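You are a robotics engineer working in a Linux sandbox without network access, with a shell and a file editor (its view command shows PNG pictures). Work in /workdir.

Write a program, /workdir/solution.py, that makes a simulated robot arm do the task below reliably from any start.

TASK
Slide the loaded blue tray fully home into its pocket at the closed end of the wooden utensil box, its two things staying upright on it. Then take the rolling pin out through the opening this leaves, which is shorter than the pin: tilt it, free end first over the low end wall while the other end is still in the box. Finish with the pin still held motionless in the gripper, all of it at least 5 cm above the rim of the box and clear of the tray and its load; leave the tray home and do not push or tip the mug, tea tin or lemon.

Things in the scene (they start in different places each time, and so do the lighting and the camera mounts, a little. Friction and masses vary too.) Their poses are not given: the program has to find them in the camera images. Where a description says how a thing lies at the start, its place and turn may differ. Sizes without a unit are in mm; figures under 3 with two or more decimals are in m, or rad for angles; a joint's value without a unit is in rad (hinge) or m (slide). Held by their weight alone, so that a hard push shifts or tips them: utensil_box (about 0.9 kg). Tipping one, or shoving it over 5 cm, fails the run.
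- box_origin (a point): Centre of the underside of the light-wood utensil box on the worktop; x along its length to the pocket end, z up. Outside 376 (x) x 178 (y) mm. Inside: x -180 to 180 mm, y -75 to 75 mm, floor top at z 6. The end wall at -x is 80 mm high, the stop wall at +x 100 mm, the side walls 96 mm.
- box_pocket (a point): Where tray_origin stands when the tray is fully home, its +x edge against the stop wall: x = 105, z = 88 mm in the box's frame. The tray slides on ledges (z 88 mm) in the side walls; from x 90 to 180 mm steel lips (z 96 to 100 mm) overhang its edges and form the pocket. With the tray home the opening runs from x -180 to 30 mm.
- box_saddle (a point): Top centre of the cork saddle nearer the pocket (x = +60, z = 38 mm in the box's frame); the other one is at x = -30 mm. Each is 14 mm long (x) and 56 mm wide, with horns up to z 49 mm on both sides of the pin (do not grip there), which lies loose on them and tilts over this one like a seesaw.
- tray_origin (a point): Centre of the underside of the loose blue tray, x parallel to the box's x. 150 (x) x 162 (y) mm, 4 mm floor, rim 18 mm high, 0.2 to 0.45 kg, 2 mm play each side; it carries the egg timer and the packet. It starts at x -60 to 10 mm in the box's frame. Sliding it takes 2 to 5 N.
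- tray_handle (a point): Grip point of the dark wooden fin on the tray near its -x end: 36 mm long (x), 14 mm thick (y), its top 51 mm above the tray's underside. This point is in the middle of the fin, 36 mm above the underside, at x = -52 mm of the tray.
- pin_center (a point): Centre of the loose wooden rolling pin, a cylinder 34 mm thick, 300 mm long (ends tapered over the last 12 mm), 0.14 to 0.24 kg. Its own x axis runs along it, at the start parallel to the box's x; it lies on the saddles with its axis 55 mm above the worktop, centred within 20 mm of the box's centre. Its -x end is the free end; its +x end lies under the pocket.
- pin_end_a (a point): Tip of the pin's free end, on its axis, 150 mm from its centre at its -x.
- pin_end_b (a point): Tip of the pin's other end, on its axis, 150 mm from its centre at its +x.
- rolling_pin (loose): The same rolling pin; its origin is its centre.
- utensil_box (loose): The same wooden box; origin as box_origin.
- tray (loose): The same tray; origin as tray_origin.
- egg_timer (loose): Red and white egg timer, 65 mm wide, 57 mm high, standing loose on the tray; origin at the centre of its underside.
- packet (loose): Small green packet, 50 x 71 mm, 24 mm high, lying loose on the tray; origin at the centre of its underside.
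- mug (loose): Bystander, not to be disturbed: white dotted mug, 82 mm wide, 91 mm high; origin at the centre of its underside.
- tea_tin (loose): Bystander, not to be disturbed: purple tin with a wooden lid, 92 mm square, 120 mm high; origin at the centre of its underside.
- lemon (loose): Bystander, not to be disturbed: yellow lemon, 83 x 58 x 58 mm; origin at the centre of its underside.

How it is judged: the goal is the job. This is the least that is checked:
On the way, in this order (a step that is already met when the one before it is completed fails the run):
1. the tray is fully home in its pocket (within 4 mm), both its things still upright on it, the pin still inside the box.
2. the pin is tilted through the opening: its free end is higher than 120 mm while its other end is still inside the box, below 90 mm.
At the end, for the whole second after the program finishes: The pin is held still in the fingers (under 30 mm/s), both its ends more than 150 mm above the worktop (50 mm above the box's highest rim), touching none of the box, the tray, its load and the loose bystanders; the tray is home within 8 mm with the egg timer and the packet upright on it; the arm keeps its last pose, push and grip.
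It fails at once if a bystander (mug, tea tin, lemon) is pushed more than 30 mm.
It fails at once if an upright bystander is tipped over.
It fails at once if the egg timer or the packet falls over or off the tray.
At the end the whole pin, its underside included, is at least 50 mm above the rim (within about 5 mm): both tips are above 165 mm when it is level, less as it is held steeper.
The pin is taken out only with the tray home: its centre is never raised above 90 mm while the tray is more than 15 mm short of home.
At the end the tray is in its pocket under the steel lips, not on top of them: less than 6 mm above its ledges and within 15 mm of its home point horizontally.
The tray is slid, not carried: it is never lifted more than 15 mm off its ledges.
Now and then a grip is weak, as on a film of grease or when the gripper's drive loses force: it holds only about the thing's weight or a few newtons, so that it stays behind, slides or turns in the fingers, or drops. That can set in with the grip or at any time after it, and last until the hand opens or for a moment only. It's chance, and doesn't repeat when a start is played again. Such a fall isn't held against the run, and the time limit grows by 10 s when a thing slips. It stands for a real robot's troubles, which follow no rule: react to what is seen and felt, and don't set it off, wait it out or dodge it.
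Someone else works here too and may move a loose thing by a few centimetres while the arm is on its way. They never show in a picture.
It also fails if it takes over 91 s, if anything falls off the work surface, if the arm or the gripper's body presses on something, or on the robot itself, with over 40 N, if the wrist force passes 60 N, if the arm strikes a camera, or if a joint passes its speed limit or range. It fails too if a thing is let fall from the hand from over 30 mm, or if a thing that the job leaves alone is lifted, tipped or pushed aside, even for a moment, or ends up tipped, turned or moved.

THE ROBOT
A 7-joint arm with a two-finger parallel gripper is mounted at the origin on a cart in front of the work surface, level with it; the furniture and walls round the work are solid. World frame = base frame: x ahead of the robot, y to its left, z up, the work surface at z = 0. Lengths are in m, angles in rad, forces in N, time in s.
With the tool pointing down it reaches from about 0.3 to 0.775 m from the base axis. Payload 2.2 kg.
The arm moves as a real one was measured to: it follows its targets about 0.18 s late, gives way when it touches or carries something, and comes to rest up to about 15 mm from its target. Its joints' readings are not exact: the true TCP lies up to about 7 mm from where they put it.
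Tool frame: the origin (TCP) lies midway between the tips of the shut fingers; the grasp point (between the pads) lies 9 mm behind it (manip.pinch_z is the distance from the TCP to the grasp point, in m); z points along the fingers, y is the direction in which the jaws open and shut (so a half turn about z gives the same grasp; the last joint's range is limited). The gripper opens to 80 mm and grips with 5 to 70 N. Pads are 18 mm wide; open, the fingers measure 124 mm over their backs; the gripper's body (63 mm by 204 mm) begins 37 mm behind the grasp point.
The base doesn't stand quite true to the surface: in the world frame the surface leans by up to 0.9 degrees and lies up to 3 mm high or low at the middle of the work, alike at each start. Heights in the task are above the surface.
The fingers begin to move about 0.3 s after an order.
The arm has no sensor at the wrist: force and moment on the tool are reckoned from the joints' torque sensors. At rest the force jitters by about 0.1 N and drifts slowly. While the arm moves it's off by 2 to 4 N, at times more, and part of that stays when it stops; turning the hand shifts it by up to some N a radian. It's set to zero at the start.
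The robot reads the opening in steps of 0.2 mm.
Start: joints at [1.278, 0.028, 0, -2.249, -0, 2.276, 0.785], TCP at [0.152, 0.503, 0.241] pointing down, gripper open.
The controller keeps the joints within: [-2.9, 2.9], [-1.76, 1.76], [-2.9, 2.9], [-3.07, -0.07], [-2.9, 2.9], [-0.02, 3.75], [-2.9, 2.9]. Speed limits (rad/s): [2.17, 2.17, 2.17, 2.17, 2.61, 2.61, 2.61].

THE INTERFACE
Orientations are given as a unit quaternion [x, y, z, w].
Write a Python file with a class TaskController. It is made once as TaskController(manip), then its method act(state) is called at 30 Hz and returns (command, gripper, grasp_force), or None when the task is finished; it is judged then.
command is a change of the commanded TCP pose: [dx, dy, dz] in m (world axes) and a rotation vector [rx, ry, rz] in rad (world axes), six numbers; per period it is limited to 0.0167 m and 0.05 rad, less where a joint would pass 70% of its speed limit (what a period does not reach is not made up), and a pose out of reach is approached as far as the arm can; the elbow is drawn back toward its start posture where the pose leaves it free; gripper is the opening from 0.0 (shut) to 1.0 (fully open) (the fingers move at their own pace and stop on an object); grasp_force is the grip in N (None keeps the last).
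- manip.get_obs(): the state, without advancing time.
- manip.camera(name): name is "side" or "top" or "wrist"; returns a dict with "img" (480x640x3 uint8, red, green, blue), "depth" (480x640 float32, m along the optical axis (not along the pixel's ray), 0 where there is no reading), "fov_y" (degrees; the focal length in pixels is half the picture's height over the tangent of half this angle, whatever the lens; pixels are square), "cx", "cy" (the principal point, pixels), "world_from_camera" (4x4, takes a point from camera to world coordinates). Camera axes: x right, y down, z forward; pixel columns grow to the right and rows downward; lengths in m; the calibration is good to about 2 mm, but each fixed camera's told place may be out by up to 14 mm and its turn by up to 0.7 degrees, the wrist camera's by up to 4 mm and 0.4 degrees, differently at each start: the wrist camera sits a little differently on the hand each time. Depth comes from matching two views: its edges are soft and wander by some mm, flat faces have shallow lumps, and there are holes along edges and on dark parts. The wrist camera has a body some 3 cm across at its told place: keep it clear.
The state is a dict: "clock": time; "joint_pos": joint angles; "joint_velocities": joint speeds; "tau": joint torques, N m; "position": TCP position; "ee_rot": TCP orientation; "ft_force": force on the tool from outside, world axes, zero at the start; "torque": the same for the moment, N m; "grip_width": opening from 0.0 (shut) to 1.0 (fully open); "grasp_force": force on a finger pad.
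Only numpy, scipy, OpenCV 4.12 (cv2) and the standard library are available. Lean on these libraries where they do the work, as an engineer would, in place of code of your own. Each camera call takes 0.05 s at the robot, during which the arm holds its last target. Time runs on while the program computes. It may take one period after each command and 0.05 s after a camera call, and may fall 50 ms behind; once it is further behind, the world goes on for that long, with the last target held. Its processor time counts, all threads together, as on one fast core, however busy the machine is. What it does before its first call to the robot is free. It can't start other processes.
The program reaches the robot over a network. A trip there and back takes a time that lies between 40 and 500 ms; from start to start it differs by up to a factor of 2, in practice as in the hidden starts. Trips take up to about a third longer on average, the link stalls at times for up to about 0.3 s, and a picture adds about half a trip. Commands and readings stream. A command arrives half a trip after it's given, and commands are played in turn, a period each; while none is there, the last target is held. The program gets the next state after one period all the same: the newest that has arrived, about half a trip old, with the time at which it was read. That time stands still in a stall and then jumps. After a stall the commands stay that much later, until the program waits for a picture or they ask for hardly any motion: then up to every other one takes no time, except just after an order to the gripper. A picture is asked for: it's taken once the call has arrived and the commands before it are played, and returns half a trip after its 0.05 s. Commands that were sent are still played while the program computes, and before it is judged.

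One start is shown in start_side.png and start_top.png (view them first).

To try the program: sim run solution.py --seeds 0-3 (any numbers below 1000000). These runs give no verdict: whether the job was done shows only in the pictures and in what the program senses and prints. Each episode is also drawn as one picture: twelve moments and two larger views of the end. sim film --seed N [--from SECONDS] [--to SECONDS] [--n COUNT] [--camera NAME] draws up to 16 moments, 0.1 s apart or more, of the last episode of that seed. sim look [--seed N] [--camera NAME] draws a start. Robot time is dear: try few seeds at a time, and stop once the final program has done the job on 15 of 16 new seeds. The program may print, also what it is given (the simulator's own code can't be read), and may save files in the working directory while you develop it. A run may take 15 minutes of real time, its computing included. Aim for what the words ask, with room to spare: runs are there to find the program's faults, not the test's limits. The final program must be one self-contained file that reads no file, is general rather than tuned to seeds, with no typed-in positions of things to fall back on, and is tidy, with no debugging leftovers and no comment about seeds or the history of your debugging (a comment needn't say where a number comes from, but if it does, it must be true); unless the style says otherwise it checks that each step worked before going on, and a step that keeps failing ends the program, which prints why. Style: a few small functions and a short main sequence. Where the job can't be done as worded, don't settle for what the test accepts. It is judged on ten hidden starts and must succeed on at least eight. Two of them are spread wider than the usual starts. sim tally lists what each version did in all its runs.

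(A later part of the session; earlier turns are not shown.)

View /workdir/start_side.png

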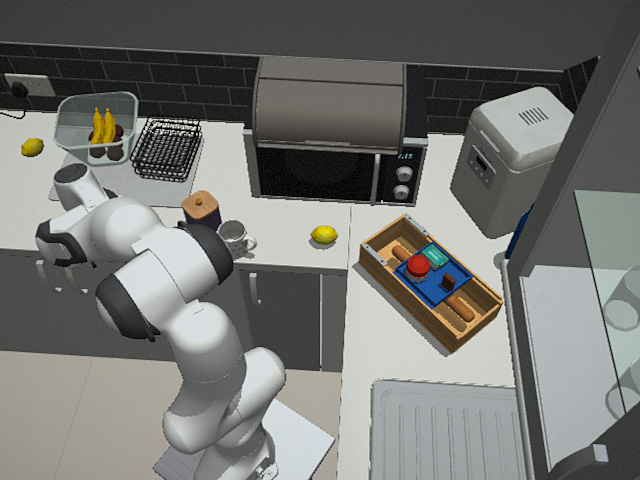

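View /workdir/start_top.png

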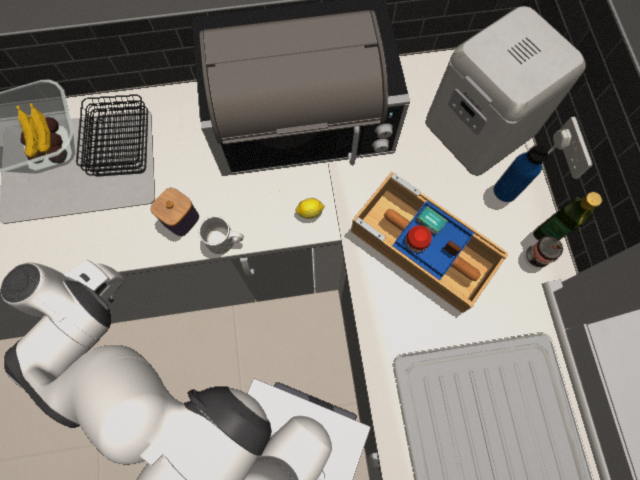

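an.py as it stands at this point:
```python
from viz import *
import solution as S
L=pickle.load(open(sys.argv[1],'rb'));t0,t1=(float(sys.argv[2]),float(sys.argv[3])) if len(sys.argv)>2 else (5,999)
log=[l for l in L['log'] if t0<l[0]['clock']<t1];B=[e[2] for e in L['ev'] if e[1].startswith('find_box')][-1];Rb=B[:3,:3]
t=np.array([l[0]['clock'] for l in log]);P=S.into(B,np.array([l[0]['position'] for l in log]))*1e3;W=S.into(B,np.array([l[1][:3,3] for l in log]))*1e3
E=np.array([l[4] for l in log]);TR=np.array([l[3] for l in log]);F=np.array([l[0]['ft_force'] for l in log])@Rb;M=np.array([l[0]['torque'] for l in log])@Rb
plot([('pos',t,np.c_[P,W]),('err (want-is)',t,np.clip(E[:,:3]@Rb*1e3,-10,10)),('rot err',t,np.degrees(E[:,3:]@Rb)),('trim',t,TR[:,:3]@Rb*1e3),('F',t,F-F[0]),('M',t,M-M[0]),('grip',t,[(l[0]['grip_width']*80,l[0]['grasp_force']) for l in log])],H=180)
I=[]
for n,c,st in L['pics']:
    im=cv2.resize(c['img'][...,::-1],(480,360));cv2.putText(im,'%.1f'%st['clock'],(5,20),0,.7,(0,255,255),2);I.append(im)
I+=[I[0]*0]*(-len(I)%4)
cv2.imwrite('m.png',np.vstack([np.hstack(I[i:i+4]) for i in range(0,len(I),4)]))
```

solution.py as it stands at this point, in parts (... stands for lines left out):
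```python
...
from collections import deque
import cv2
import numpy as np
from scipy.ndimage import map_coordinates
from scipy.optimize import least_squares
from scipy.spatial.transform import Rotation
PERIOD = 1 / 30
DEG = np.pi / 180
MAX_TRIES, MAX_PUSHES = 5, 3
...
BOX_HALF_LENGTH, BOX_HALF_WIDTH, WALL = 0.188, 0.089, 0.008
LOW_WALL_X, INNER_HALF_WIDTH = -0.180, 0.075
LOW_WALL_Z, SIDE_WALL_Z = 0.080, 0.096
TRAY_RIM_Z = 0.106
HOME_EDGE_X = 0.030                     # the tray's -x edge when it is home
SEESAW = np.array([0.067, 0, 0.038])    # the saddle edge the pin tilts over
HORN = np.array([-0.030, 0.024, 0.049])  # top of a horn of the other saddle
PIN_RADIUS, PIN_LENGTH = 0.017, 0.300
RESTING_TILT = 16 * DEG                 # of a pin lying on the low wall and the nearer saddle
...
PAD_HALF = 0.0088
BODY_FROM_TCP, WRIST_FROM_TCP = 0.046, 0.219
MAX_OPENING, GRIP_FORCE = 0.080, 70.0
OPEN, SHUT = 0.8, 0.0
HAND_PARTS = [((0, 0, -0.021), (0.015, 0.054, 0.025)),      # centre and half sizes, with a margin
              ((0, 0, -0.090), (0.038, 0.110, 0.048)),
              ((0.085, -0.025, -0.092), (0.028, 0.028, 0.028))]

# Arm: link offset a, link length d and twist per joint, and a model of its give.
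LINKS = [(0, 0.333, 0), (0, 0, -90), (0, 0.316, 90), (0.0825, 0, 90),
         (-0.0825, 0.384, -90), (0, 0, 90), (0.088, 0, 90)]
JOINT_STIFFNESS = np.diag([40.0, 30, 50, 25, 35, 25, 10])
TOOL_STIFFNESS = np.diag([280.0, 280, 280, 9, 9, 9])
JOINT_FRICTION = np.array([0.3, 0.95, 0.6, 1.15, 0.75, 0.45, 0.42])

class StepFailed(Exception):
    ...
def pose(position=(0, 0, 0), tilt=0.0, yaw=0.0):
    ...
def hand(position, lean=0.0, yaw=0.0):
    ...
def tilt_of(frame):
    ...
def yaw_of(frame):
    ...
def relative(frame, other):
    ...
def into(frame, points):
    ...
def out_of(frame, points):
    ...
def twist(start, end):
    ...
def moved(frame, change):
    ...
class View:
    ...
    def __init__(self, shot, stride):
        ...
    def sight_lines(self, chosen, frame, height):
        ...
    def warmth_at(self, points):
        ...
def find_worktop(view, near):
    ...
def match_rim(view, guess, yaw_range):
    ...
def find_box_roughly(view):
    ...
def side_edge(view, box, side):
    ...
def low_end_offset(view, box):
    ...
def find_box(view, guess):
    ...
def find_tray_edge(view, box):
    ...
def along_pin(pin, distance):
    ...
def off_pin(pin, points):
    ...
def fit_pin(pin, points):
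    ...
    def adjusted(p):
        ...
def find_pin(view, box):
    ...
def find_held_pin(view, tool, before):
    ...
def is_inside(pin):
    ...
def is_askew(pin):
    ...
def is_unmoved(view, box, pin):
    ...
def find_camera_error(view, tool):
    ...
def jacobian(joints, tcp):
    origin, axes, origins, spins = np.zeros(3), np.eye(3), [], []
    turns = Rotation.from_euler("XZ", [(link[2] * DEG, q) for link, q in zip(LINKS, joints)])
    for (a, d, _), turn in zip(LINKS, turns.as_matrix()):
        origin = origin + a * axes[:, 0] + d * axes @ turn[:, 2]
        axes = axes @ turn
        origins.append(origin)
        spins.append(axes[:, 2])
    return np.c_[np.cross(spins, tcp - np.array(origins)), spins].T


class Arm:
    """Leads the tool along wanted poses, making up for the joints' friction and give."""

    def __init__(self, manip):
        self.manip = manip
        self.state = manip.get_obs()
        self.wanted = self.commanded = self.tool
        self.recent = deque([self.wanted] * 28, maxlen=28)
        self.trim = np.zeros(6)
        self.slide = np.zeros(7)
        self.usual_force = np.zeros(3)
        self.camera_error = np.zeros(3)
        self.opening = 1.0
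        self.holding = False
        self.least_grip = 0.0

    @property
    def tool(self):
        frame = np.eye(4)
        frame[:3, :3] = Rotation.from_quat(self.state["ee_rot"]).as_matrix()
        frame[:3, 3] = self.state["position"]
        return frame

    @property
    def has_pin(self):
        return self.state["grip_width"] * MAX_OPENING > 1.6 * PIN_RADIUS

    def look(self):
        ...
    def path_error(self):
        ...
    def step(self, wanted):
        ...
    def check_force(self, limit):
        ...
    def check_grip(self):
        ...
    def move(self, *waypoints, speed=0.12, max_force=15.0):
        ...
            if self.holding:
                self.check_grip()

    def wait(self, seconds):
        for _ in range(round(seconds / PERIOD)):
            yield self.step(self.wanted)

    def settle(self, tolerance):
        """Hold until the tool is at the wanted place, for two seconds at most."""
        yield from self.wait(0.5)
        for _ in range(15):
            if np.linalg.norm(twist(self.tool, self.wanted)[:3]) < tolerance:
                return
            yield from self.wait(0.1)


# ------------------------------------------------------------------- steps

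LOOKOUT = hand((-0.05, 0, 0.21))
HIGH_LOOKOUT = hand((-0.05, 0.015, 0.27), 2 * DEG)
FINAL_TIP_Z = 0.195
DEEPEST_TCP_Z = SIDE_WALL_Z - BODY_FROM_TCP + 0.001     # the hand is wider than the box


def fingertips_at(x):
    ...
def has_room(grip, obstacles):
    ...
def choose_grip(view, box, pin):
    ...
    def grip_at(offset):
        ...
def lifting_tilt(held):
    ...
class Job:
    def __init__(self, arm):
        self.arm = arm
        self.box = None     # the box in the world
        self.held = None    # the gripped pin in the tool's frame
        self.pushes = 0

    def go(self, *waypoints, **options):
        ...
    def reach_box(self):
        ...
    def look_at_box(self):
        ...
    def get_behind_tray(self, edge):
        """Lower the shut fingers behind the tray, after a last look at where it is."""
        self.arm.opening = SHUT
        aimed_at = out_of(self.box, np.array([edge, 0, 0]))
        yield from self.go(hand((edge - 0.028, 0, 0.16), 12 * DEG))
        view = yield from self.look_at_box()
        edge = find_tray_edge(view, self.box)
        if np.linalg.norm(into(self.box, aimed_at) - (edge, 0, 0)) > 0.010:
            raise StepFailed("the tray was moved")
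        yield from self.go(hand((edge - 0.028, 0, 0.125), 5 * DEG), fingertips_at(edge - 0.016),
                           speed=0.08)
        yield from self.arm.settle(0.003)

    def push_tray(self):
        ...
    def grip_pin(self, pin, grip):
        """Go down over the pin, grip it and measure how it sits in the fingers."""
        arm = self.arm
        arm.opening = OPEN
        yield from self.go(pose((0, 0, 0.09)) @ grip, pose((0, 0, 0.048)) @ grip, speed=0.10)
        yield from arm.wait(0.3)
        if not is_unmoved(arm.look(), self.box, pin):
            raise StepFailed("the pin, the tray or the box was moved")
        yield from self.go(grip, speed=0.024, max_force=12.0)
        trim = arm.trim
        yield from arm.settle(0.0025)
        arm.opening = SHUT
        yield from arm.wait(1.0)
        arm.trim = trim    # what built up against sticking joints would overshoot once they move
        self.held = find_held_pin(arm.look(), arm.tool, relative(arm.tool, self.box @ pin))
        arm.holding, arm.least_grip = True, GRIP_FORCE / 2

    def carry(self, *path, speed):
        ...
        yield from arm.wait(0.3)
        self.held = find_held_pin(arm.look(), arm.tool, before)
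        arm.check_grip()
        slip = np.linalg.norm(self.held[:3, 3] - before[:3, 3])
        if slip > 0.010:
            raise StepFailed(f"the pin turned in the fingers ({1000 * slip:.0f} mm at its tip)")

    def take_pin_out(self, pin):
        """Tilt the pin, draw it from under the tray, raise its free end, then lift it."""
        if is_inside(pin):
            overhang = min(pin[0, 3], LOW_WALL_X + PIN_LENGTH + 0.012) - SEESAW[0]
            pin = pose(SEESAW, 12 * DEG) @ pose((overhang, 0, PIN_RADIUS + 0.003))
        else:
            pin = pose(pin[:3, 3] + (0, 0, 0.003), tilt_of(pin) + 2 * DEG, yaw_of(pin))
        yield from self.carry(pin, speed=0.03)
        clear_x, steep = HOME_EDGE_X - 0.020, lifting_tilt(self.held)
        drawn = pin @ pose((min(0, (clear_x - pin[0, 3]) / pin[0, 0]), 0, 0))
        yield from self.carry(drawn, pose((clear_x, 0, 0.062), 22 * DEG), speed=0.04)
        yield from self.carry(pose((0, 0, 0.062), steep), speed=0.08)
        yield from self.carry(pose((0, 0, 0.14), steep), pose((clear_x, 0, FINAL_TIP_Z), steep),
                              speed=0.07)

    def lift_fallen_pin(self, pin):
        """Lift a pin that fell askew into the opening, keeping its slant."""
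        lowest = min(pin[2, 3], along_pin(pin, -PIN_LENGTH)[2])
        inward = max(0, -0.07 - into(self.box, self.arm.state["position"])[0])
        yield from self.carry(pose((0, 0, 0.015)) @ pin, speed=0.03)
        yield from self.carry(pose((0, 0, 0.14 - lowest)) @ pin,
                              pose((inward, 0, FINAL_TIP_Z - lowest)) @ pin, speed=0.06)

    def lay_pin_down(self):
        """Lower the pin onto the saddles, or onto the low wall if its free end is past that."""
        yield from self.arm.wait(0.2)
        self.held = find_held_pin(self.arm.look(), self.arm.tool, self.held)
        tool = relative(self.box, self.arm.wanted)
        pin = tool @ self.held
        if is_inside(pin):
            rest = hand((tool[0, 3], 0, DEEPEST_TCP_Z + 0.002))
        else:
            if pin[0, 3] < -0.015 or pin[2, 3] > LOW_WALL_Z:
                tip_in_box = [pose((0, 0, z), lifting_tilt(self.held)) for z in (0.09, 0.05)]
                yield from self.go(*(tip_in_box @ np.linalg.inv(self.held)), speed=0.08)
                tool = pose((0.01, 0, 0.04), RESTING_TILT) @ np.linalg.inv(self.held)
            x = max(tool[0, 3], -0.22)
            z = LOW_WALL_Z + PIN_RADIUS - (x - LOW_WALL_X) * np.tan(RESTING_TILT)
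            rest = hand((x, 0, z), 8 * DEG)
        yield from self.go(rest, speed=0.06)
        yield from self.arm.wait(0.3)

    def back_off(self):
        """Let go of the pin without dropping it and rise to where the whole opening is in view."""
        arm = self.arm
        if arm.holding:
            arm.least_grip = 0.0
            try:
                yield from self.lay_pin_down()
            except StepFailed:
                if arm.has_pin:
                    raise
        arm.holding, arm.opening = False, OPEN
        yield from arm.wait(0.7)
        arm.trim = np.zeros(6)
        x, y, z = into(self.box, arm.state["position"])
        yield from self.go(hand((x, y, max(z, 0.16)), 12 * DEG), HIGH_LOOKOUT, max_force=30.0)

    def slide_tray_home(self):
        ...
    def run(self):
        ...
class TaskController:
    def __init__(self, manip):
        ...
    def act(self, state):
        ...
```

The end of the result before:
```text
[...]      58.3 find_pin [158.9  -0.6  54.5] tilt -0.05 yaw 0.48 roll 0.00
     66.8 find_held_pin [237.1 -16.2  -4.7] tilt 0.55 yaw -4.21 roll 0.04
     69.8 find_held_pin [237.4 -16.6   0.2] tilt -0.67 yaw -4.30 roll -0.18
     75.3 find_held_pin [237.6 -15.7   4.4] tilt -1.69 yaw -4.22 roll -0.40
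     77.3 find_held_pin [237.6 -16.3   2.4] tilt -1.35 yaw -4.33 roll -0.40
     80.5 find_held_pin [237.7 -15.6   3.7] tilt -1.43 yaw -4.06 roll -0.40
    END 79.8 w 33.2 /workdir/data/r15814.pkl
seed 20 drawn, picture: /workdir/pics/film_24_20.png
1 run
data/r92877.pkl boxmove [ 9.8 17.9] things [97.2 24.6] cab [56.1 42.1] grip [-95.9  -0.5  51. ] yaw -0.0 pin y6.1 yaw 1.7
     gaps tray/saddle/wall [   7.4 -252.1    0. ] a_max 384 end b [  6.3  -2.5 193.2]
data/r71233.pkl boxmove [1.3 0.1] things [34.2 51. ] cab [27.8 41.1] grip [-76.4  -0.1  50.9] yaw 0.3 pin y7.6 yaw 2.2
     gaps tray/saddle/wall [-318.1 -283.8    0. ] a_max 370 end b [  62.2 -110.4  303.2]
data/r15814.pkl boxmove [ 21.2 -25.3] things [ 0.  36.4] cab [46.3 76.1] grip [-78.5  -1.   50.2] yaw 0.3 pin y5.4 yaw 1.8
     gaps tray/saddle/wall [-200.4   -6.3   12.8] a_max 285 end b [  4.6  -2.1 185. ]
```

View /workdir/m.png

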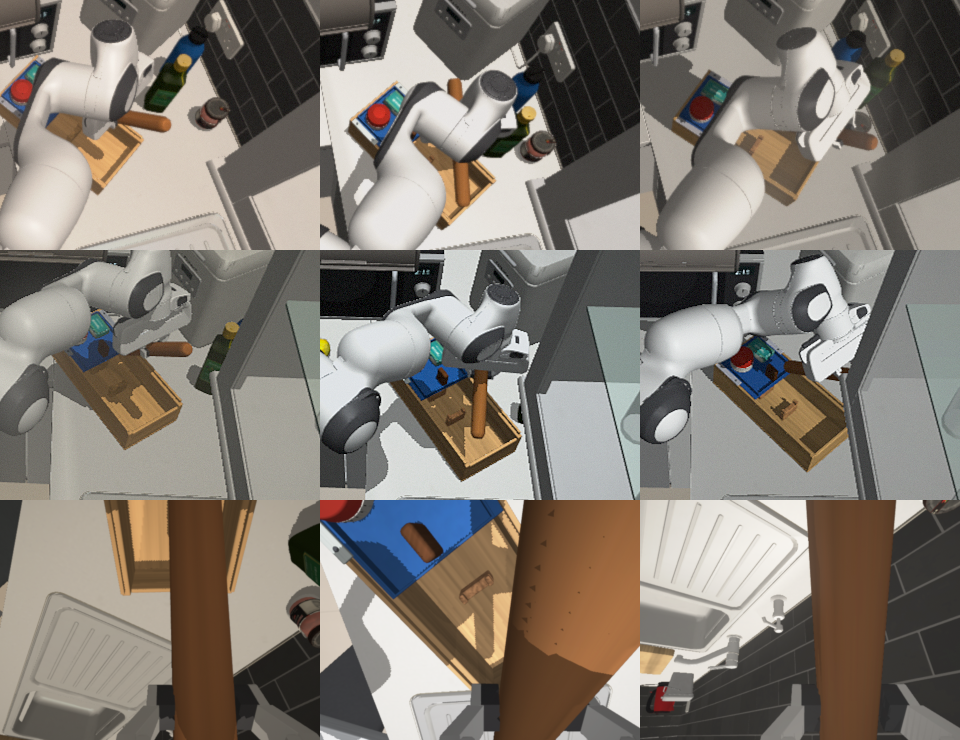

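```bash
cd /workdir; python3 an.py data/r92877.pkl 33 47; cp p.png p2.png; python3 an.py data/r15814.pkl 31 72;sim film --seed 10 --from 38 --to 45 --n 12 --camera side; cp $(ls -t pics/*|head -1) f1.png
```

View /workdir/p.png

View /workdir/p2.png

View /workdir/f1.png

```text
picture: /workdir/pics/part_2_10.png
```

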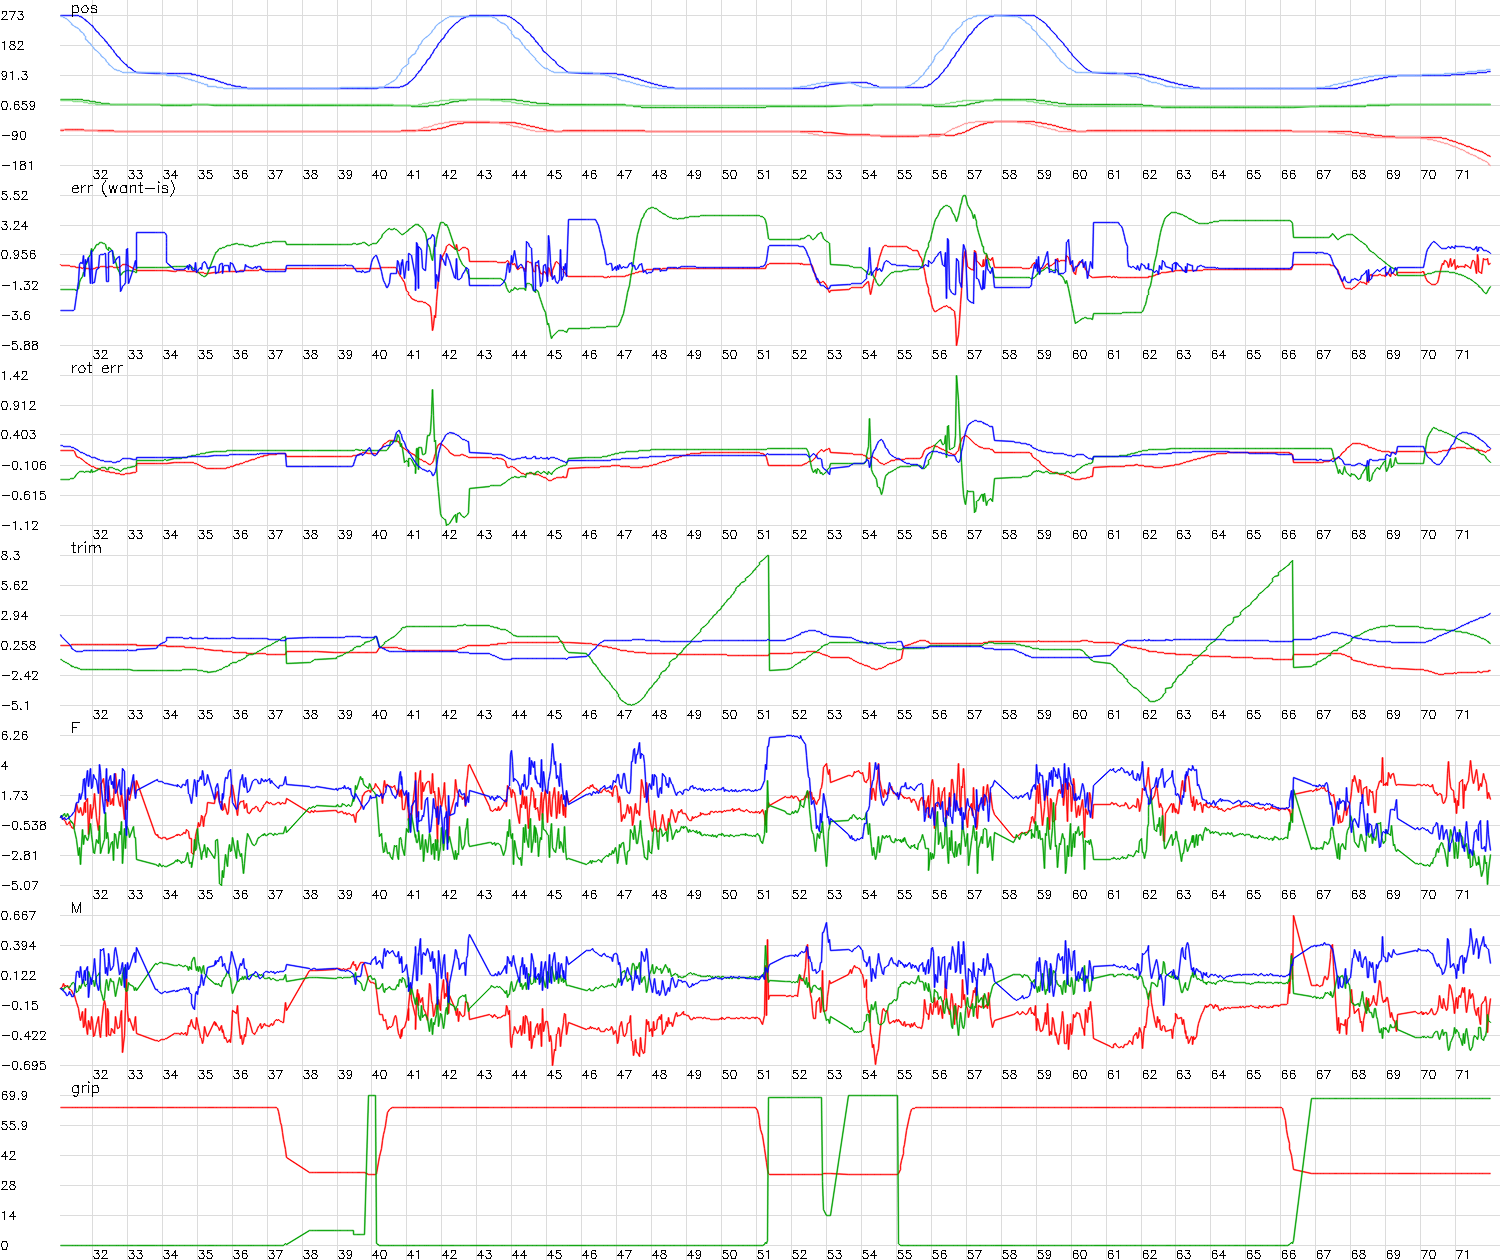

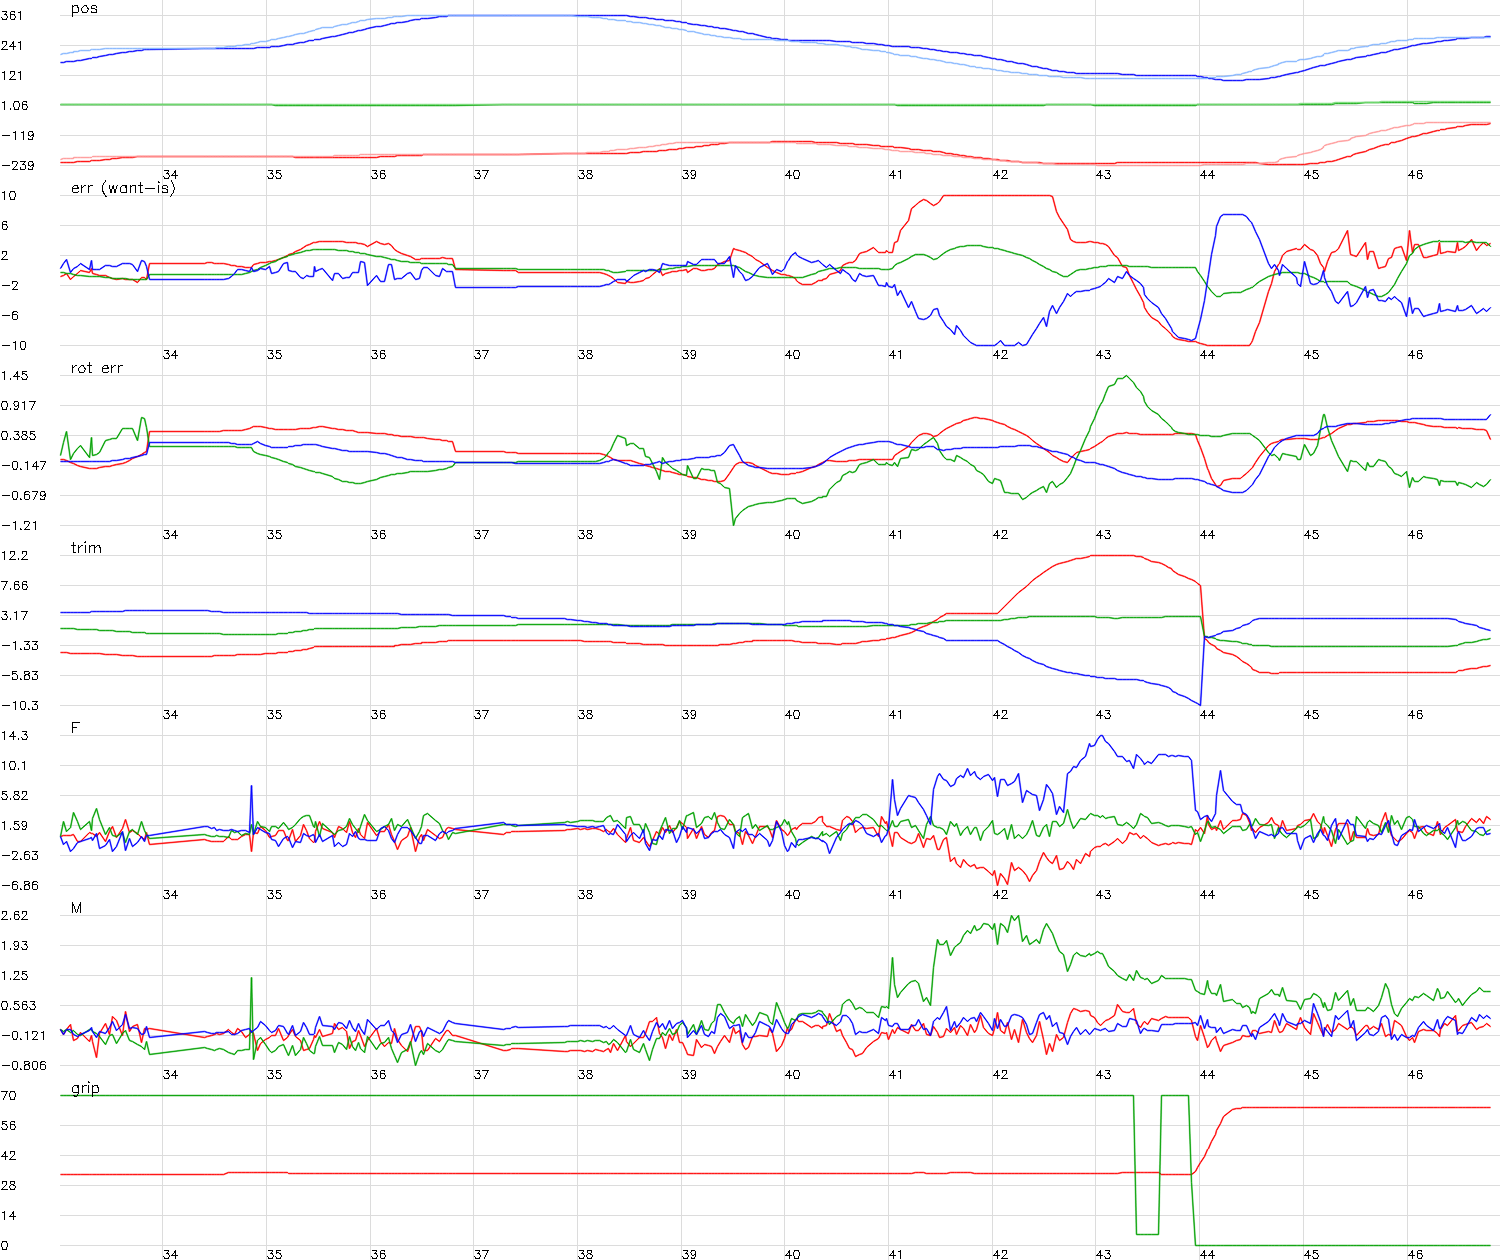

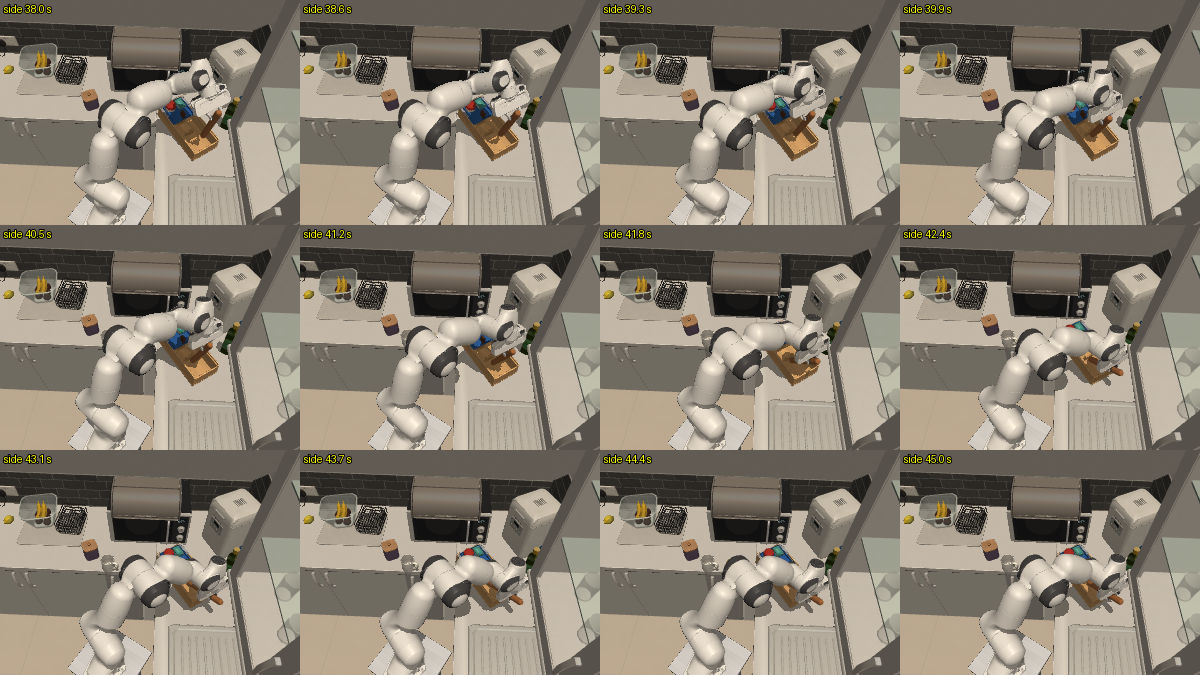

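```bash
cd /workdir; python3 - <<'E'
s=open('solution.py').read()
def sub(a,b,new):
    global s
    i=s.index(a);j=s.index(b,i);s=s[:i]+new+s[j:]
def rep(a,b):
    global s
    assert a in s,a
    s=s.replace(a,b)
sub("    def lay_pin_down","    def back_off",'''    def lay_on_low_wall(self):
        """Put the pin's far tip between the saddles and swing the rest down about it."""
        tip_x, _, tip_z = (relative(self.box, self.arm.tool) @ self.held)[:3, 3]
        if tip_x < -0.015 or tip_z > LOW_WALL_Z:
            for z in (0.13, 0.10, 0.04):    # a limp pin turns further as the hand turns
                pin = pose((0.005, 0, z), lifting_tilt(self.held))
                yield from self.go(pin @ np.linalg.inv(self.held), speed=0.09)
                yield from self.look_at_held_pin()
        tool, tip = relative(self.box, self.arm.tool), np.array([0.010, 0, 0.040])
        tip[0] = max(tip[0], (tool @ self.held)[0, 3])
        radius = np.linalg.norm(self.held[:3, 3])
        slants = np.linspace(np.arctan2(tool[2, 3] - tip[2], tip[0] - tool[0, 3]), RESTING_TILT, 4)
        arc = tip + radius * np.c_[-np.cos(slants), np.zeros(4), np.sin(slants)]
        arc[-1, 2] = LOW_WALL_Z + PIN_RADIUS - (arc[-1, 0] - LOW_WALL_X) * np.tan(RESTING_TILT)
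        leans = np.linspace(tilt_of(tool), 8 * DEG, 4)
        yield from self.go(*map(hand, arc[1:], leans[1:]), speed=0.06)

    def lay_pin_down(self):
        yield from self.look_at_held_pin()
        tool = relative(self.box, self.arm.tool)
        if is_inside(tool @ self.held):
            yield from self.go(hand((tool[0, 3], 0, DEEPEST_TCP_Z + 0.002)), speed=0.06)
        elif is_askew(self.lay) or np.linalg.norm(tool[:3, 3] - self.grip[:3, 3]) < 0.03:
            above = pose((0, 0, 0.7 * (tool[2, 3] - self.grip[2, 3]))) @ self.grip
            yield from self.go(above, self.grip, speed=0.06)
        else:
            yield from self.lay_on_low_wall()
        yield from self.arm.wait(0.3)

''')
rep('''        self.held = None    # the gripped pin in the tool's frame
''','''        self.lay = None     # how the pin lay when it was gripped, in the box's frame
        self.grip = None    # the tool's pose at that grip, in the box's frame
        self.held = None    # the gripped pin in the tool's frame
''')
sub("        yield from arm.settle(0.0025)","    def take_pin_out",'''        yield from arm.settle()
        yield from arm.close_fingers()
        arm.trim = trim    # what built up against sticking joints would overshoot once they move
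        self.lay, self.grip, self.held = pin, grip, relative(arm.tool, self.box @ pin)
        yield from self.look_at_held_pin()
        arm.holding, arm.least_grip = True, GRIP_FORCE / 2

    def look_at_held_pin(self):
        yield from self.arm.wait(0.3)
        self.held = find_held_pin(self.arm.look(), self.arm.tool, self.held)

    def carry(self, *path, speed):
        """Move the pin through poses, then check that it still sits in the fingers as it did."""
        before = self.held
        yield from self.go(*(pin @ np.linalg.inv(before) for pin in path), speed=speed)
        yield from self.look_at_held_pin()
        self.arm.check_grip()
        slip = np.linalg.norm(self.held[:3, 3] - before[:3, 3])
        if slip > 0.010:
            raise StepFailed(f"the pin turned in the fingers ({1000 * slip:.0f} mm at its tip)")

''')
rep("self.arm.settle(0.003)","self.arm.settle()")
sub("    def settle","\n\n# ------------------------------------------------------------------- steps",'''    def wait_for(self, condition, seconds):
        for _ in range(round(seconds / PERIOD)):
            if condition():
                return
            yield self.step(self.wanted)

    def settle(self):
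        """Give the tool time to reach the wanted place; its height matters most."""
        tolerance = (0.004, 0.004, 0.0015)
        yield from self.wait(0.5)
        yield from self.wait_for(lambda: all(abs(twist(self.tool, self.wanted)[:3]) < tolerance), 1.5)

    def close_fingers(self):
        self.opening = SHUT
        yield from self.wait_for(lambda: self.width < 2 * PIN_RADIUS + 0.002, 2.5)
''')
rep('''    @property
    def has_pin(self):
        return self.state["grip_width"] * MAX_OPENING > 1.6 * PIN_RADIUS
''','''    @property
    def width(self):
        return self.state["grip_width"] * MAX_OPENING

    @property
    def has_pin(self):
        return self.width > 1.6 * PIN_RADIUS
''')
rep("# Arm: link offset a, link length d and twist per joint, and a model of its give.","# Arm: modified Denavit-Hartenberg a, d and alpha (degrees), and a model of its give.")
rep('''        self.trim = np.zeros(6)
        self.slide = np.zeros(7)
        self.usual_force = np.zeros(3)
''','''        self.trim = np.zeros(6)           # integrated path error, added to the target
        self.slide = np.zeros(7)          # which way each joint is sliding, -1 to 1
        self.usual_force = np.zeros(3)    # the force reading's drifting zero
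''')
open('solution.py','w').write(s)
E
mk(){ (cat solution.py hook.py inj.py; echo "AT,DUR,WID,MASK=$2"; echo "$3") > dev$1.py; sim run dev$1.py --seeds $1 | grep -v "find_box_r\|camera_err"; }
mk 10 10.5,99,0.,True; mk 13 5,99,0.,True; mk 14 11.5,.4,0.,True;  python3 judge.py 3; sed -n '/^# -* steps/,$p' solution.py
```

View /workdir/m.png

```text
seed 10: ran (68.43 s, 0.68 s of it while the program computed)
  peaks (forces smoothed over 0.04 s; joint_speed as a share of its limit): {'wrist_N': 5.2, 'joint_speed': 0.33}
  printed:
      5.5 find_box [ 640.9 -113.6    0.2] tilt 0.65 yaw 63.31 roll -0.43
      5.5 find_tray_edge -80.2
      7.7 find_box [ 641.3 -110.7   -0.9] tilt 0.52 yaw 63.25 roll -0.40
      7.7 find_tray_edge -80.2
     17.3 find_box [ 641.3 -112.1   -0.1] tilt 0.58 yaw 63.34 roll -0.47
     17.3 find_tray_edge 30.2
     17.3 find_pin [170.8   0.1  54.6] tilt -0.03 yaw 0.12 roll -0.00
     23.7 find_held_pin [247.9  -6.4  -2.8] tilt 0.08 yaw -1.70 roll -0.01
     26.8 find_held_pin [247.9  -6.6   0.3] tilt -0.65 yaw -1.74 roll -0.01
     32.1 find_held_pin [248.   -6.6  -0.2] tilt -0.52 yaw -1.74 roll -0.01
     34.4 find_held_pin [247.9  -7.3  -1.5] tilt -0.36 yaw -1.90 roll -0.01
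     37.3 find_held_pin [191.1  -0.1 158.8] tilt -39.77 yaw -0.40 roll -0.21
    Backing off: the pin turned in the fingers (170 mm at its tip)
     38.0 find_held_pin [191.   -0.2 158.8] tilt -39.81 yaw -0.39 roll -0.20
     39.9 find_held_pin [136.3  -0.4 207.7] tilt -56.34 yaw -0.48 roll -0.23
     41.3 find_held_pin [127.3  -0.2 213.4] tilt -58.81 yaw -0.59 roll -0.27
     42.9 find_held_pin [127.3  -0.4 213.4] tilt -58.78 yaw -0.52 roll -0.24
     51.1 find_box [ 641.7 -113.8    0.2] tilt 0.57 yaw 63.29 roll -0.51
     51.1 find_tray_edge 30.4
     51.1 find_pin [ 3.3 -0.  47.5] tilt 15.06 yaw 0.34 roll -0.20
     58.3 find_held_pin [144.2  -1.2  31.2] tilt -15.04 yaw -0.87 roll -0.05
     59.6 find_held_pin [144.3  -1.4  30.8] tilt -15.03 yaw -0.90 roll -0.06
     61.3 find_held_pin [144.3  -1.6  30.9] tilt -15.09 yaw -0.97 roll -0.08
     63.0 find_held_pin [144.4  -1.7  30.5] tilt -15.04 yaw -0.96 roll -0.07
     65.8 find_held_pin [144.7  -1.1  31.6] tilt -15.14 yaw -0.95 roll -0.12
    END 65.5 w 32.7 /workdir/data/r92877.pkl
seed 10 drawn, picture: /workdir/pics/film_25_10.png
1 run
seed 13: ran (56.48 s, 0.68 s of it while the program computed)
  peaks (forces smoothed over 0.04 s; joint_speed as a share of its limit): {'wrist_N': 3.16, 'joint_speed': 0.32}
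  printed:
      5.5 find_box [ 643.  -157.5   -0.5] tilt 0.49 yaw 63.89 roll -0.78
      5.5 find_tray_edge -129.2
      8.1 find_box [ 642.6 -153.8   -0.8] tilt 0.15 yaw 63.83 roll -0.86
      8.1 find_tray_edge -128.5
     18.3 find_box [ 643.  -155.6   -0.8] tilt 0.41 yaw 63.98 roll -0.82
     18.3 find_tray_edge 30.0
     18.3 find_pin [159.8   0.3  54.6] tilt 0.02 yaw 0.11 roll 0.00
     24.9 find_held_pin [237.1 -10.3  -3.3] tilt -0.06 yaw -2.89 roll -0.05
     27.7 find_held_pin [237.1  -9.5  -1.1] tilt -0.57 yaw -2.69 roll -0.05
     32.9 find_held_pin [237.6  -7.9  17.8] tilt -3.65 yaw -2.29 roll -0.41
    Backing off: the pin turned in the fingers (19 mm at its tip)
     33.6 find_held_pin [237.5  -8.6  18.4] tilt -3.79 yaw -2.46 roll -0.42
     39.0 find_box [ 643.8 -157.1   -0.7] tilt 0.44 yaw 63.96 roll -0.85
     39.0 find_tray_edge 29.6
     39.0 find_pin [-1.3  3.6 49. ] tilt 15.03 yaw 1.65 roll 0.04
     46.3 find_held_pin [144.1  -1.8  30.3] tilt -15.03 yaw -1.33 roll -0.37
     47.5 find_held_pin [144.2  -1.5  30.1] tilt -15.05 yaw -1.38 roll -0.38
     49.2 find_held_pin [144.2  -2.1  29.9] tilt -14.96 yaw -1.42 roll -0.39
     51.0 find_held_pin [144.3  -2.4  29.6] tilt -14.93 yaw -1.51 roll -0.42
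     53.8 find_held_pin [144.1  -1.7  30.6] tilt -15.08 yaw -1.39 roll -0.39
    END 53.5 w 32.7 /workdir/data/r60183.pkl
seed 13 drawn, picture: /workdir/pics/film_26_13.png
1 run
seed 14: ran (73.93 s, 0.73 s of it while the program computed)
  peaks (forces smoothed over 0.04 s; joint_speed as a share of its limit): {'wrist_N': 7.55, 'joint_speed': 0.36}
  printed:
      6.0 find_box [ 640.7 -173.1   -0.7] tilt 0.75 yaw 79.29 roll -0.22
      6.0 find_tray_edge -88.9
      8.6 find_box [ 641.3 -169.5   -1.2] tilt 0.50 yaw 79.40 roll -0.38
      8.6 find_tray_edge -88.7
     18.9 find_box [ 641.  -171.7   -1.3] tilt 0.72 yaw 79.34 roll -0.28
     18.9 find_tray_edge 30.7
     18.9 find_pin [147.3  -0.1  54.7] tilt -0.01 yaw 0.06 roll -0.00
     26.1 find_held_pin [236.   -9.6  -4. ] tilt 0.05 yaw -2.76 roll -0.25
     29.2 find_held_pin [236.   -9.3  -2.2] tilt -0.38 yaw -2.67 roll -0.25
     34.7 find_held_pin [236.   -8.7  -1.1] tilt -0.72 yaw -2.69 roll -0.25
     36.9 find_held_pin [236.   -8.6  -2.9] tilt -0.47 yaw -2.72 roll -0.25
     39.9 find_held_pin [168.6   1.2 165.8] tilt -44.90 yaw -0.20 roll -0.26
    Backing off: the pin turned in the fingers (182 mm at its tip)
     40.8 find_held_pin [168.7   1.4 165.7] tilt -44.96 yaw -0.06 roll -0.19
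     42.9 find_held_pin [167.9   1.8 166.5] tilt -45.21 yaw 0.12 roll -0.11
     44.3 find_held_pin [168.    0.7 166.5] tilt -45.21 yaw -0.21 roll -0.27
     46.2 find_held_pin [168.4   0.9 166. ] tilt -45.11 yaw -0.20 roll -0.26
     53.9 find_box [ 641.3 -173.    -1.2] tilt 0.74 yaw 79.32 roll -0.29
     53.9 find_tray_edge 31.0
     53.9 find_pin [33.9 -2.8 39.4] tilt 15.08 yaw 0.30 roll -0.19
     61.6 find_held_pin [145.8  -8.8  29.3] tilt -14.89 yaw -4.09 roll -0.86
     63.2 find_held_pin [146.   -8.3  28.7] tilt -14.72 yaw -4.13 roll -0.87
     65.7 find_held_pin [146.2  -8.2  28. ] tilt -14.60 yaw -4.07 roll -0.86
     67.6 find_held_pin [146.2  -7.6  28.2] tilt -14.76 yaw -4.11 roll -0.86
     70.6 find_held_pin [145.8  -8.8  29.2] tilt -14.77 yaw -4.07 roll -0.86
    END 70.0 w 33.2 /workdir/data/r16982.pkl
seed 14 drawn, picture: /workdir/pics/film_27_14.png
1 run
data/r92877.pkl boxmove [ 0.8 -0.2] things [97.3 24.7] cab [48.9 48.9] grip [-75.8  -0.5  51. ] yaw 0.1 pin y6.4 yaw 1.8
     gaps tray/saddle/wall [-175.4 -237.2    0. ] a_max 384 end b [  7.3  -1.5 192.9]
data/r60183.pkl boxmove [0.8 0.4] things [113.2  46.8] cab [26.8 37.2] grip [-76.4  -0.1  51. ] yaw 0.2 pin y11.2 yaw 3.1
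     gaps tray/saddle/wall [-175.7  -16.1    0. ] a_max 273 end b [  7.7  -1.4 193.5]
data/r16982.pkl boxmove [0.6 0. ] things [86.4 51. ] cab [18.2 48.6] grip [-86.9  -2.3  50.1] yaw 0.0 pin y7.5 yaw 2.8
     gaps tray/saddle/wall [-175.2 -247.5    0. ] a_max 387 end b [  7.2   0.6 187.8]
# ------------------------------------------------------------------- steps

LOOKOUT = hand((-0.05, 0, 0.21))
HIGH_LOOKOUT = hand((-0.05, 0.015, 0.27), 2 * DEG)
FINAL_TIP_Z = 0.195
DEEPEST_TCP_Z = SIDE_WALL_Z - BODY_FROM_TCP + 0.001     # the hand is wider than the box


def fingertips_at(x):
    """The hand pose that puts the shut fingers' front against a tray edge at x."""
    return hand((x - PAD_HALF, 0, TRAY_RIM_Z - 0.008), -4 * DEG)


def has_room(grip, obstacles):
    """Whether the open fingers, the hand's body and the camera keep off the obstacle points."""
    points = into(grip, obstacles)
    return all((abs(points - centre) < half).all(axis=1).sum() < 10 for centre, half in HAND_PARTS)


def choose_grip(view, box, pin):
    """The hand pose nearest the pin's centre at which the hand has room."""
    def grip_at(offset):
        x, y, z = along_pin(pin, offset - PIN_LENGTH / 2)
        return hand((x, y, max(z - PAD_HALF, DEEPEST_TCP_Z)), yaw=yaw_of(pin))

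    if is_inside(pin):    # the camera must stay behind the tray's fin while the pin is tilted
        grips = [grip_at(min(-0.085, -0.078 - along_pin(pin, -PIN_LENGTH / 2)[0]))]
    else:
        points = into(box, view.points[view.smooth])
        obstacles = points[off_pin(pin, points) > 0.008]
        grips = map(grip_at, sorted(np.linspace(-0.1, 0.1, 21), key=abs))
        grips = (grip for grip in grips if has_room(grip, obstacles))
    for grip in grips:
        pads_past_axis = into(pin, grip[:3, 3])[2] < 0
        if pads_past_axis and grip[0, 3] > -BOX_HALF_LENGTH - 0.08:
            return grip
    raise StepFailed("the pin lies where the fingers cannot get round it")


def lifting_tilt(held):
    """The pin's tilt that brings the wrist nearly over its far tip, between the wall cabinets."""
    wrist = into(held, np.array([0, 0, -WRIST_FROM_TCP]))
    return np.arctan2(-wrist[0], wrist[2]) - 7 * DEG


class Job:
    def __init__(self, arm):
        self.arm = arm
        self.box = None     # the box in the world
        self.lay = None     # how the pin lay when it was gripped, in the box's frame
        self.grip = None    # the tool's pose at that grip, in the box's frame
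        self.held = None    # the gripped pin in the tool's frame
        self.pushes = 0

    def go(self, *waypoints, **options):
        """Move the tool through waypoints given in the box's frame."""
        yield from self.arm.move(*(self.box @ waypoint for waypoint in waypoints), **options)

    def reach_box(self):
        """Go above the box and calibrate the wrist camera on the shut pads."""
        arm = self.arm
        self.box = find_box_roughly(View(arm.manip.camera("top"), stride=1))
        arm.opening = SHUT
        goal = self.box @ HIGH_LOOKOUT
        halfway = pose((0, 0, 0.04)) @ moved(arm.wanted, twist(arm.wanted, goal) / 2)
        yield from arm.move(halfway, goal, speed=0.26, max_force=30.0)
        yield from arm.wait(0.3)
        try:
            arm.camera_error = find_camera_error(arm.look(), arm.tool)
        except StepFailed as failure:
            print(f"Using the wrist camera's told place: {failure}")

    def look_at_box(self):
        yield from self.arm.wait(0.4)
        view = self.arm.look()
        self.box = find_box(view, self.box)
        return view

    def get_behind_tray(self, edge):
        """Lower the shut fingers behind the tray, after a last look at where it is."""
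        self.arm.opening = SHUT
        aimed_at = out_of(self.box, np.array([edge, 0, 0]))
        yield from self.go(hand((edge - 0.028, 0, 0.16), 12 * DEG))
        view = yield from self.look_at_box()
        edge = find_tray_edge(view, self.box)
        if np.linalg.norm(into(self.box, aimed_at) - (edge, 0, 0)) > 0.010:
            raise StepFailed("the tray was moved")
        yield from self.go(hand((edge - 0.028, 0, 0.125), 5 * DEG), fingertips_at(edge - 0.016),
                           speed=0.08)
        yield from self.arm.settle()

    def push_tray(self):
        """Push the tray's rim, creeping at the end: the box slides if it is pushed on."""
        arm = self.arm
        self.pushes += 1
        yield from self.go(fingertips_at(HOME_EDGE_X - 0.003), speed=0.045)
        past_home = deque(maxlen=24)
        for x in np.arange(HOME_EDGE_X - 0.003, HOME_EDGE_X + 0.010, 0.004 * PERIOD):
            yield arm.step(self.box @ fingertips_at(x))
            past_home.append(into(self.box, arm.state["position"])[0] + PAD_HALF - HOME_EDGE_X)
            stopped = len(past_home) == past_home.maxlen and np.ptp(past_home) < 0.0005
            if past_home[-1] > (-0.0015 if stopped else 0.0015):
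                break
        arm.trim = np.zeros(6)
        arm.opening = OPEN
        yield from self.go(fingertips_at(HOME_EDGE_X - 0.025), hand((-0.01, 0, 0.16)), LOOKOUT,
                           max_force=25.0)

    def grip_pin(self, pin, grip):
        """Go down over the pin, grip it and measure how it sits in the fingers."""
        arm = self.arm
        arm.opening = OPEN
        yield from self.go(pose((0, 0, 0.09)) @ grip, pose((0, 0, 0.048)) @ grip, speed=0.10)
        yield from arm.wait(0.3)
        if not is_unmoved(arm.look(), self.box, pin):
            raise StepFailed("the pin, the tray or the box was moved")
        yield from self.go(grip, speed=0.024, max_force=12.0)
        trim = arm.trim
        yield from arm.settle()
        yield from arm.close_fingers()
        arm.trim = trim    # what built up against sticking joints would overshoot once they move
        self.lay, self.grip, self.held = pin, grip, relative(arm.tool, self.box @ pin)
        yield from self.look_at_held_pin()
        arm.holding, arm.least_grip = True, GRIP_FORCE / 2

    def look_at_held_pin(self):
        yield from self.arm.wait(0.3)
        self.held = find_held_pin(self.arm.look(), self.arm.tool, self.held)

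    def carry(self, *path, speed):
        """Move the pin through poses, then check that it still sits in the fingers as it did."""
        before = self.held
        yield from self.go(*(pin @ np.linalg.inv(before) for pin in path), speed=speed)
        yield from self.look_at_held_pin()
        self.arm.check_grip()
        slip = np.linalg.norm(self.held[:3, 3] - before[:3, 3])
        if slip > 0.010:
            raise StepFailed(f"the pin turned in the fingers ({1000 * slip:.0f} mm at its tip)")

    def take_pin_out(self, pin):
        """Tilt the pin, draw it from under the tray, raise its free end, then lift it."""
        if is_inside(pin):
            overhang = min(pin[0, 3], LOW_WALL_X + PIN_LENGTH + 0.012) - SEESAW[0]
            pin = pose(SEESAW, 12 * DEG) @ pose((overhang, 0, PIN_RADIUS + 0.003))
        else:
            pin = pose(pin[:3, 3] + (0, 0, 0.003), tilt_of(pin) + 2 * DEG, yaw_of(pin))
        yield from self.carry(pin, speed=0.03)
        clear_x, steep = HOME_EDGE_X - 0.020, lifting_tilt(self.held)
        drawn = pin @ pose((min(0, (clear_x - pin[0, 3]) / pin[0, 0]), 0, 0))
        yield from self.carry(drawn, pose((clear_x, 0, 0.062), 22 * DEG), speed=0.04)
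        yield from self.carry(pose((0, 0, 0.062), steep), speed=0.08)
        yield from self.carry(pose((0, 0, 0.14), steep), pose((clear_x, 0, FINAL_TIP_Z), steep),
                              speed=0.07)

    def lift_fallen_pin(self, pin):
        """Lift a pin that fell askew into the opening, keeping its slant."""
        lowest = min(pin[2, 3], along_pin(pin, -PIN_LENGTH)[2])
        inward = max(0, -0.07 - into(self.box, self.arm.state["position"])[0])
        yield from self.carry(pose((0, 0, 0.015)) @ pin, speed=0.03)
        yield from self.carry(pose((0, 0, 0.14 - lowest)) @ pin,
                              pose((inward, 0, FINAL_TIP_Z - lowest)) @ pin, speed=0.06)

    def lay_on_low_wall(self):
        """Put the pin's far tip between the saddles and swing the rest down about it."""
        tip_x, _, tip_z = (relative(self.box, self.arm.tool) @ self.held)[:3, 3]
        if tip_x < -0.015 or tip_z > LOW_WALL_Z:
            for z in (0.13, 0.10, 0.04):    # a limp pin turns further as the hand turns
                pin = pose((0.005, 0, z), lifting_tilt(self.held))
                yield from self.go(pin @ np.linalg.inv(self.held), speed=0.09)
                yield from self.look_at_held_pin()
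        tool, tip = relative(self.box, self.arm.tool), np.array([0.010, 0, 0.040])
        tip[0] = max(tip[0], (tool @ self.held)[0, 3])
        radius = np.linalg.norm(self.held[:3, 3])
        slants = np.linspace(np.arctan2(tool[2, 3] - tip[2], tip[0] - tool[0, 3]), RESTING_TILT, 4)
        arc = tip + radius * np.c_[-np.cos(slants), np.zeros(4), np.sin(slants)]
        arc[-1, 2] = LOW_WALL_Z + PIN_RADIUS - (arc[-1, 0] - LOW_WALL_X) * np.tan(RESTING_TILT)
        leans = np.linspace(tilt_of(tool), 8 * DEG, 4)
        yield from self.go(*map(hand, arc[1:], leans[1:]), speed=0.06)

    def lay_pin_down(self):
        yield from self.look_at_held_pin()
        tool = relative(self.box, self.arm.tool)
        if is_inside(tool @ self.held):
            yield from self.go(hand((tool[0, 3], 0, DEEPEST_TCP_Z + 0.002)), speed=0.06)
        elif is_askew(self.lay) or np.linalg.norm(tool[:3, 3] - self.grip[:3, 3]) < 0.03:
            above = pose((0, 0, 0.7 * (tool[2, 3] - self.grip[2, 3]))) @ self.grip
            yield from self.go(above, self.grip, speed=0.06)
        else:
            yield from self.lay_on_low_wall()
        yield from self.arm.wait(0.3)

    def back_off(self):
        """Let go of the pin without dropping it and rise to where the whole opening is in view."""
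        arm = self.arm
        if arm.holding:
            arm.least_grip = 0.0
            try:
                yield from self.lay_pin_down()
            except StepFailed:
                if arm.has_pin:
                    raise
        arm.holding, arm.opening = False, OPEN
        yield from arm.wait(0.7)
        arm.trim = np.zeros(6)
        x, y, z = into(self.box, arm.state["position"])
        yield from self.go(hand((x, y, max(z, 0.16)), 12 * DEG), HIGH_LOOKOUT, max_force=30.0)

    def slide_tray_home(self):
        """Push until a picture shows the tray home; gives that picture."""
        view = yield from self.look_at_box()
        while (edge := find_tray_edge(view, self.box)) < HOME_EDGE_X - 0.003:
            if self.pushes == MAX_PUSHES:
                raise StepFailed("the tray will not go home")
            yield from self.get_behind_tray(edge)
            yield from self.push_tray()
            view = yield from self.look_at_box()
        return view

    def run(self):
        yield from self.reach_box()
        for _ in range(MAX_TRIES):
            try:
                view = yield from self.slide_tray_home()
                pin = find_pin(view, self.box)
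                yield from self.grip_pin(pin, choose_grip(view, self.box, pin))
                yield from self.lift_fallen_pin(pin) if is_askew(pin) else self.take_pin_out(pin)
                return
            except StepFailed as failure:
                reason = str(failure)
                print(f"Backing off: {reason}")
                yield from self.back_off()
        raise StepFailed(reason)


class TaskController:
    def __init__(self, manip):
        self.arm = Arm(manip)
        self.commands = Job(self.arm).run()

    def act(self, state):
        self.arm.state = state
        try:
            return next(self.commands, None)
        except StepFailed as failure:
            print(f"Giving up: {failure}")
            return None
```

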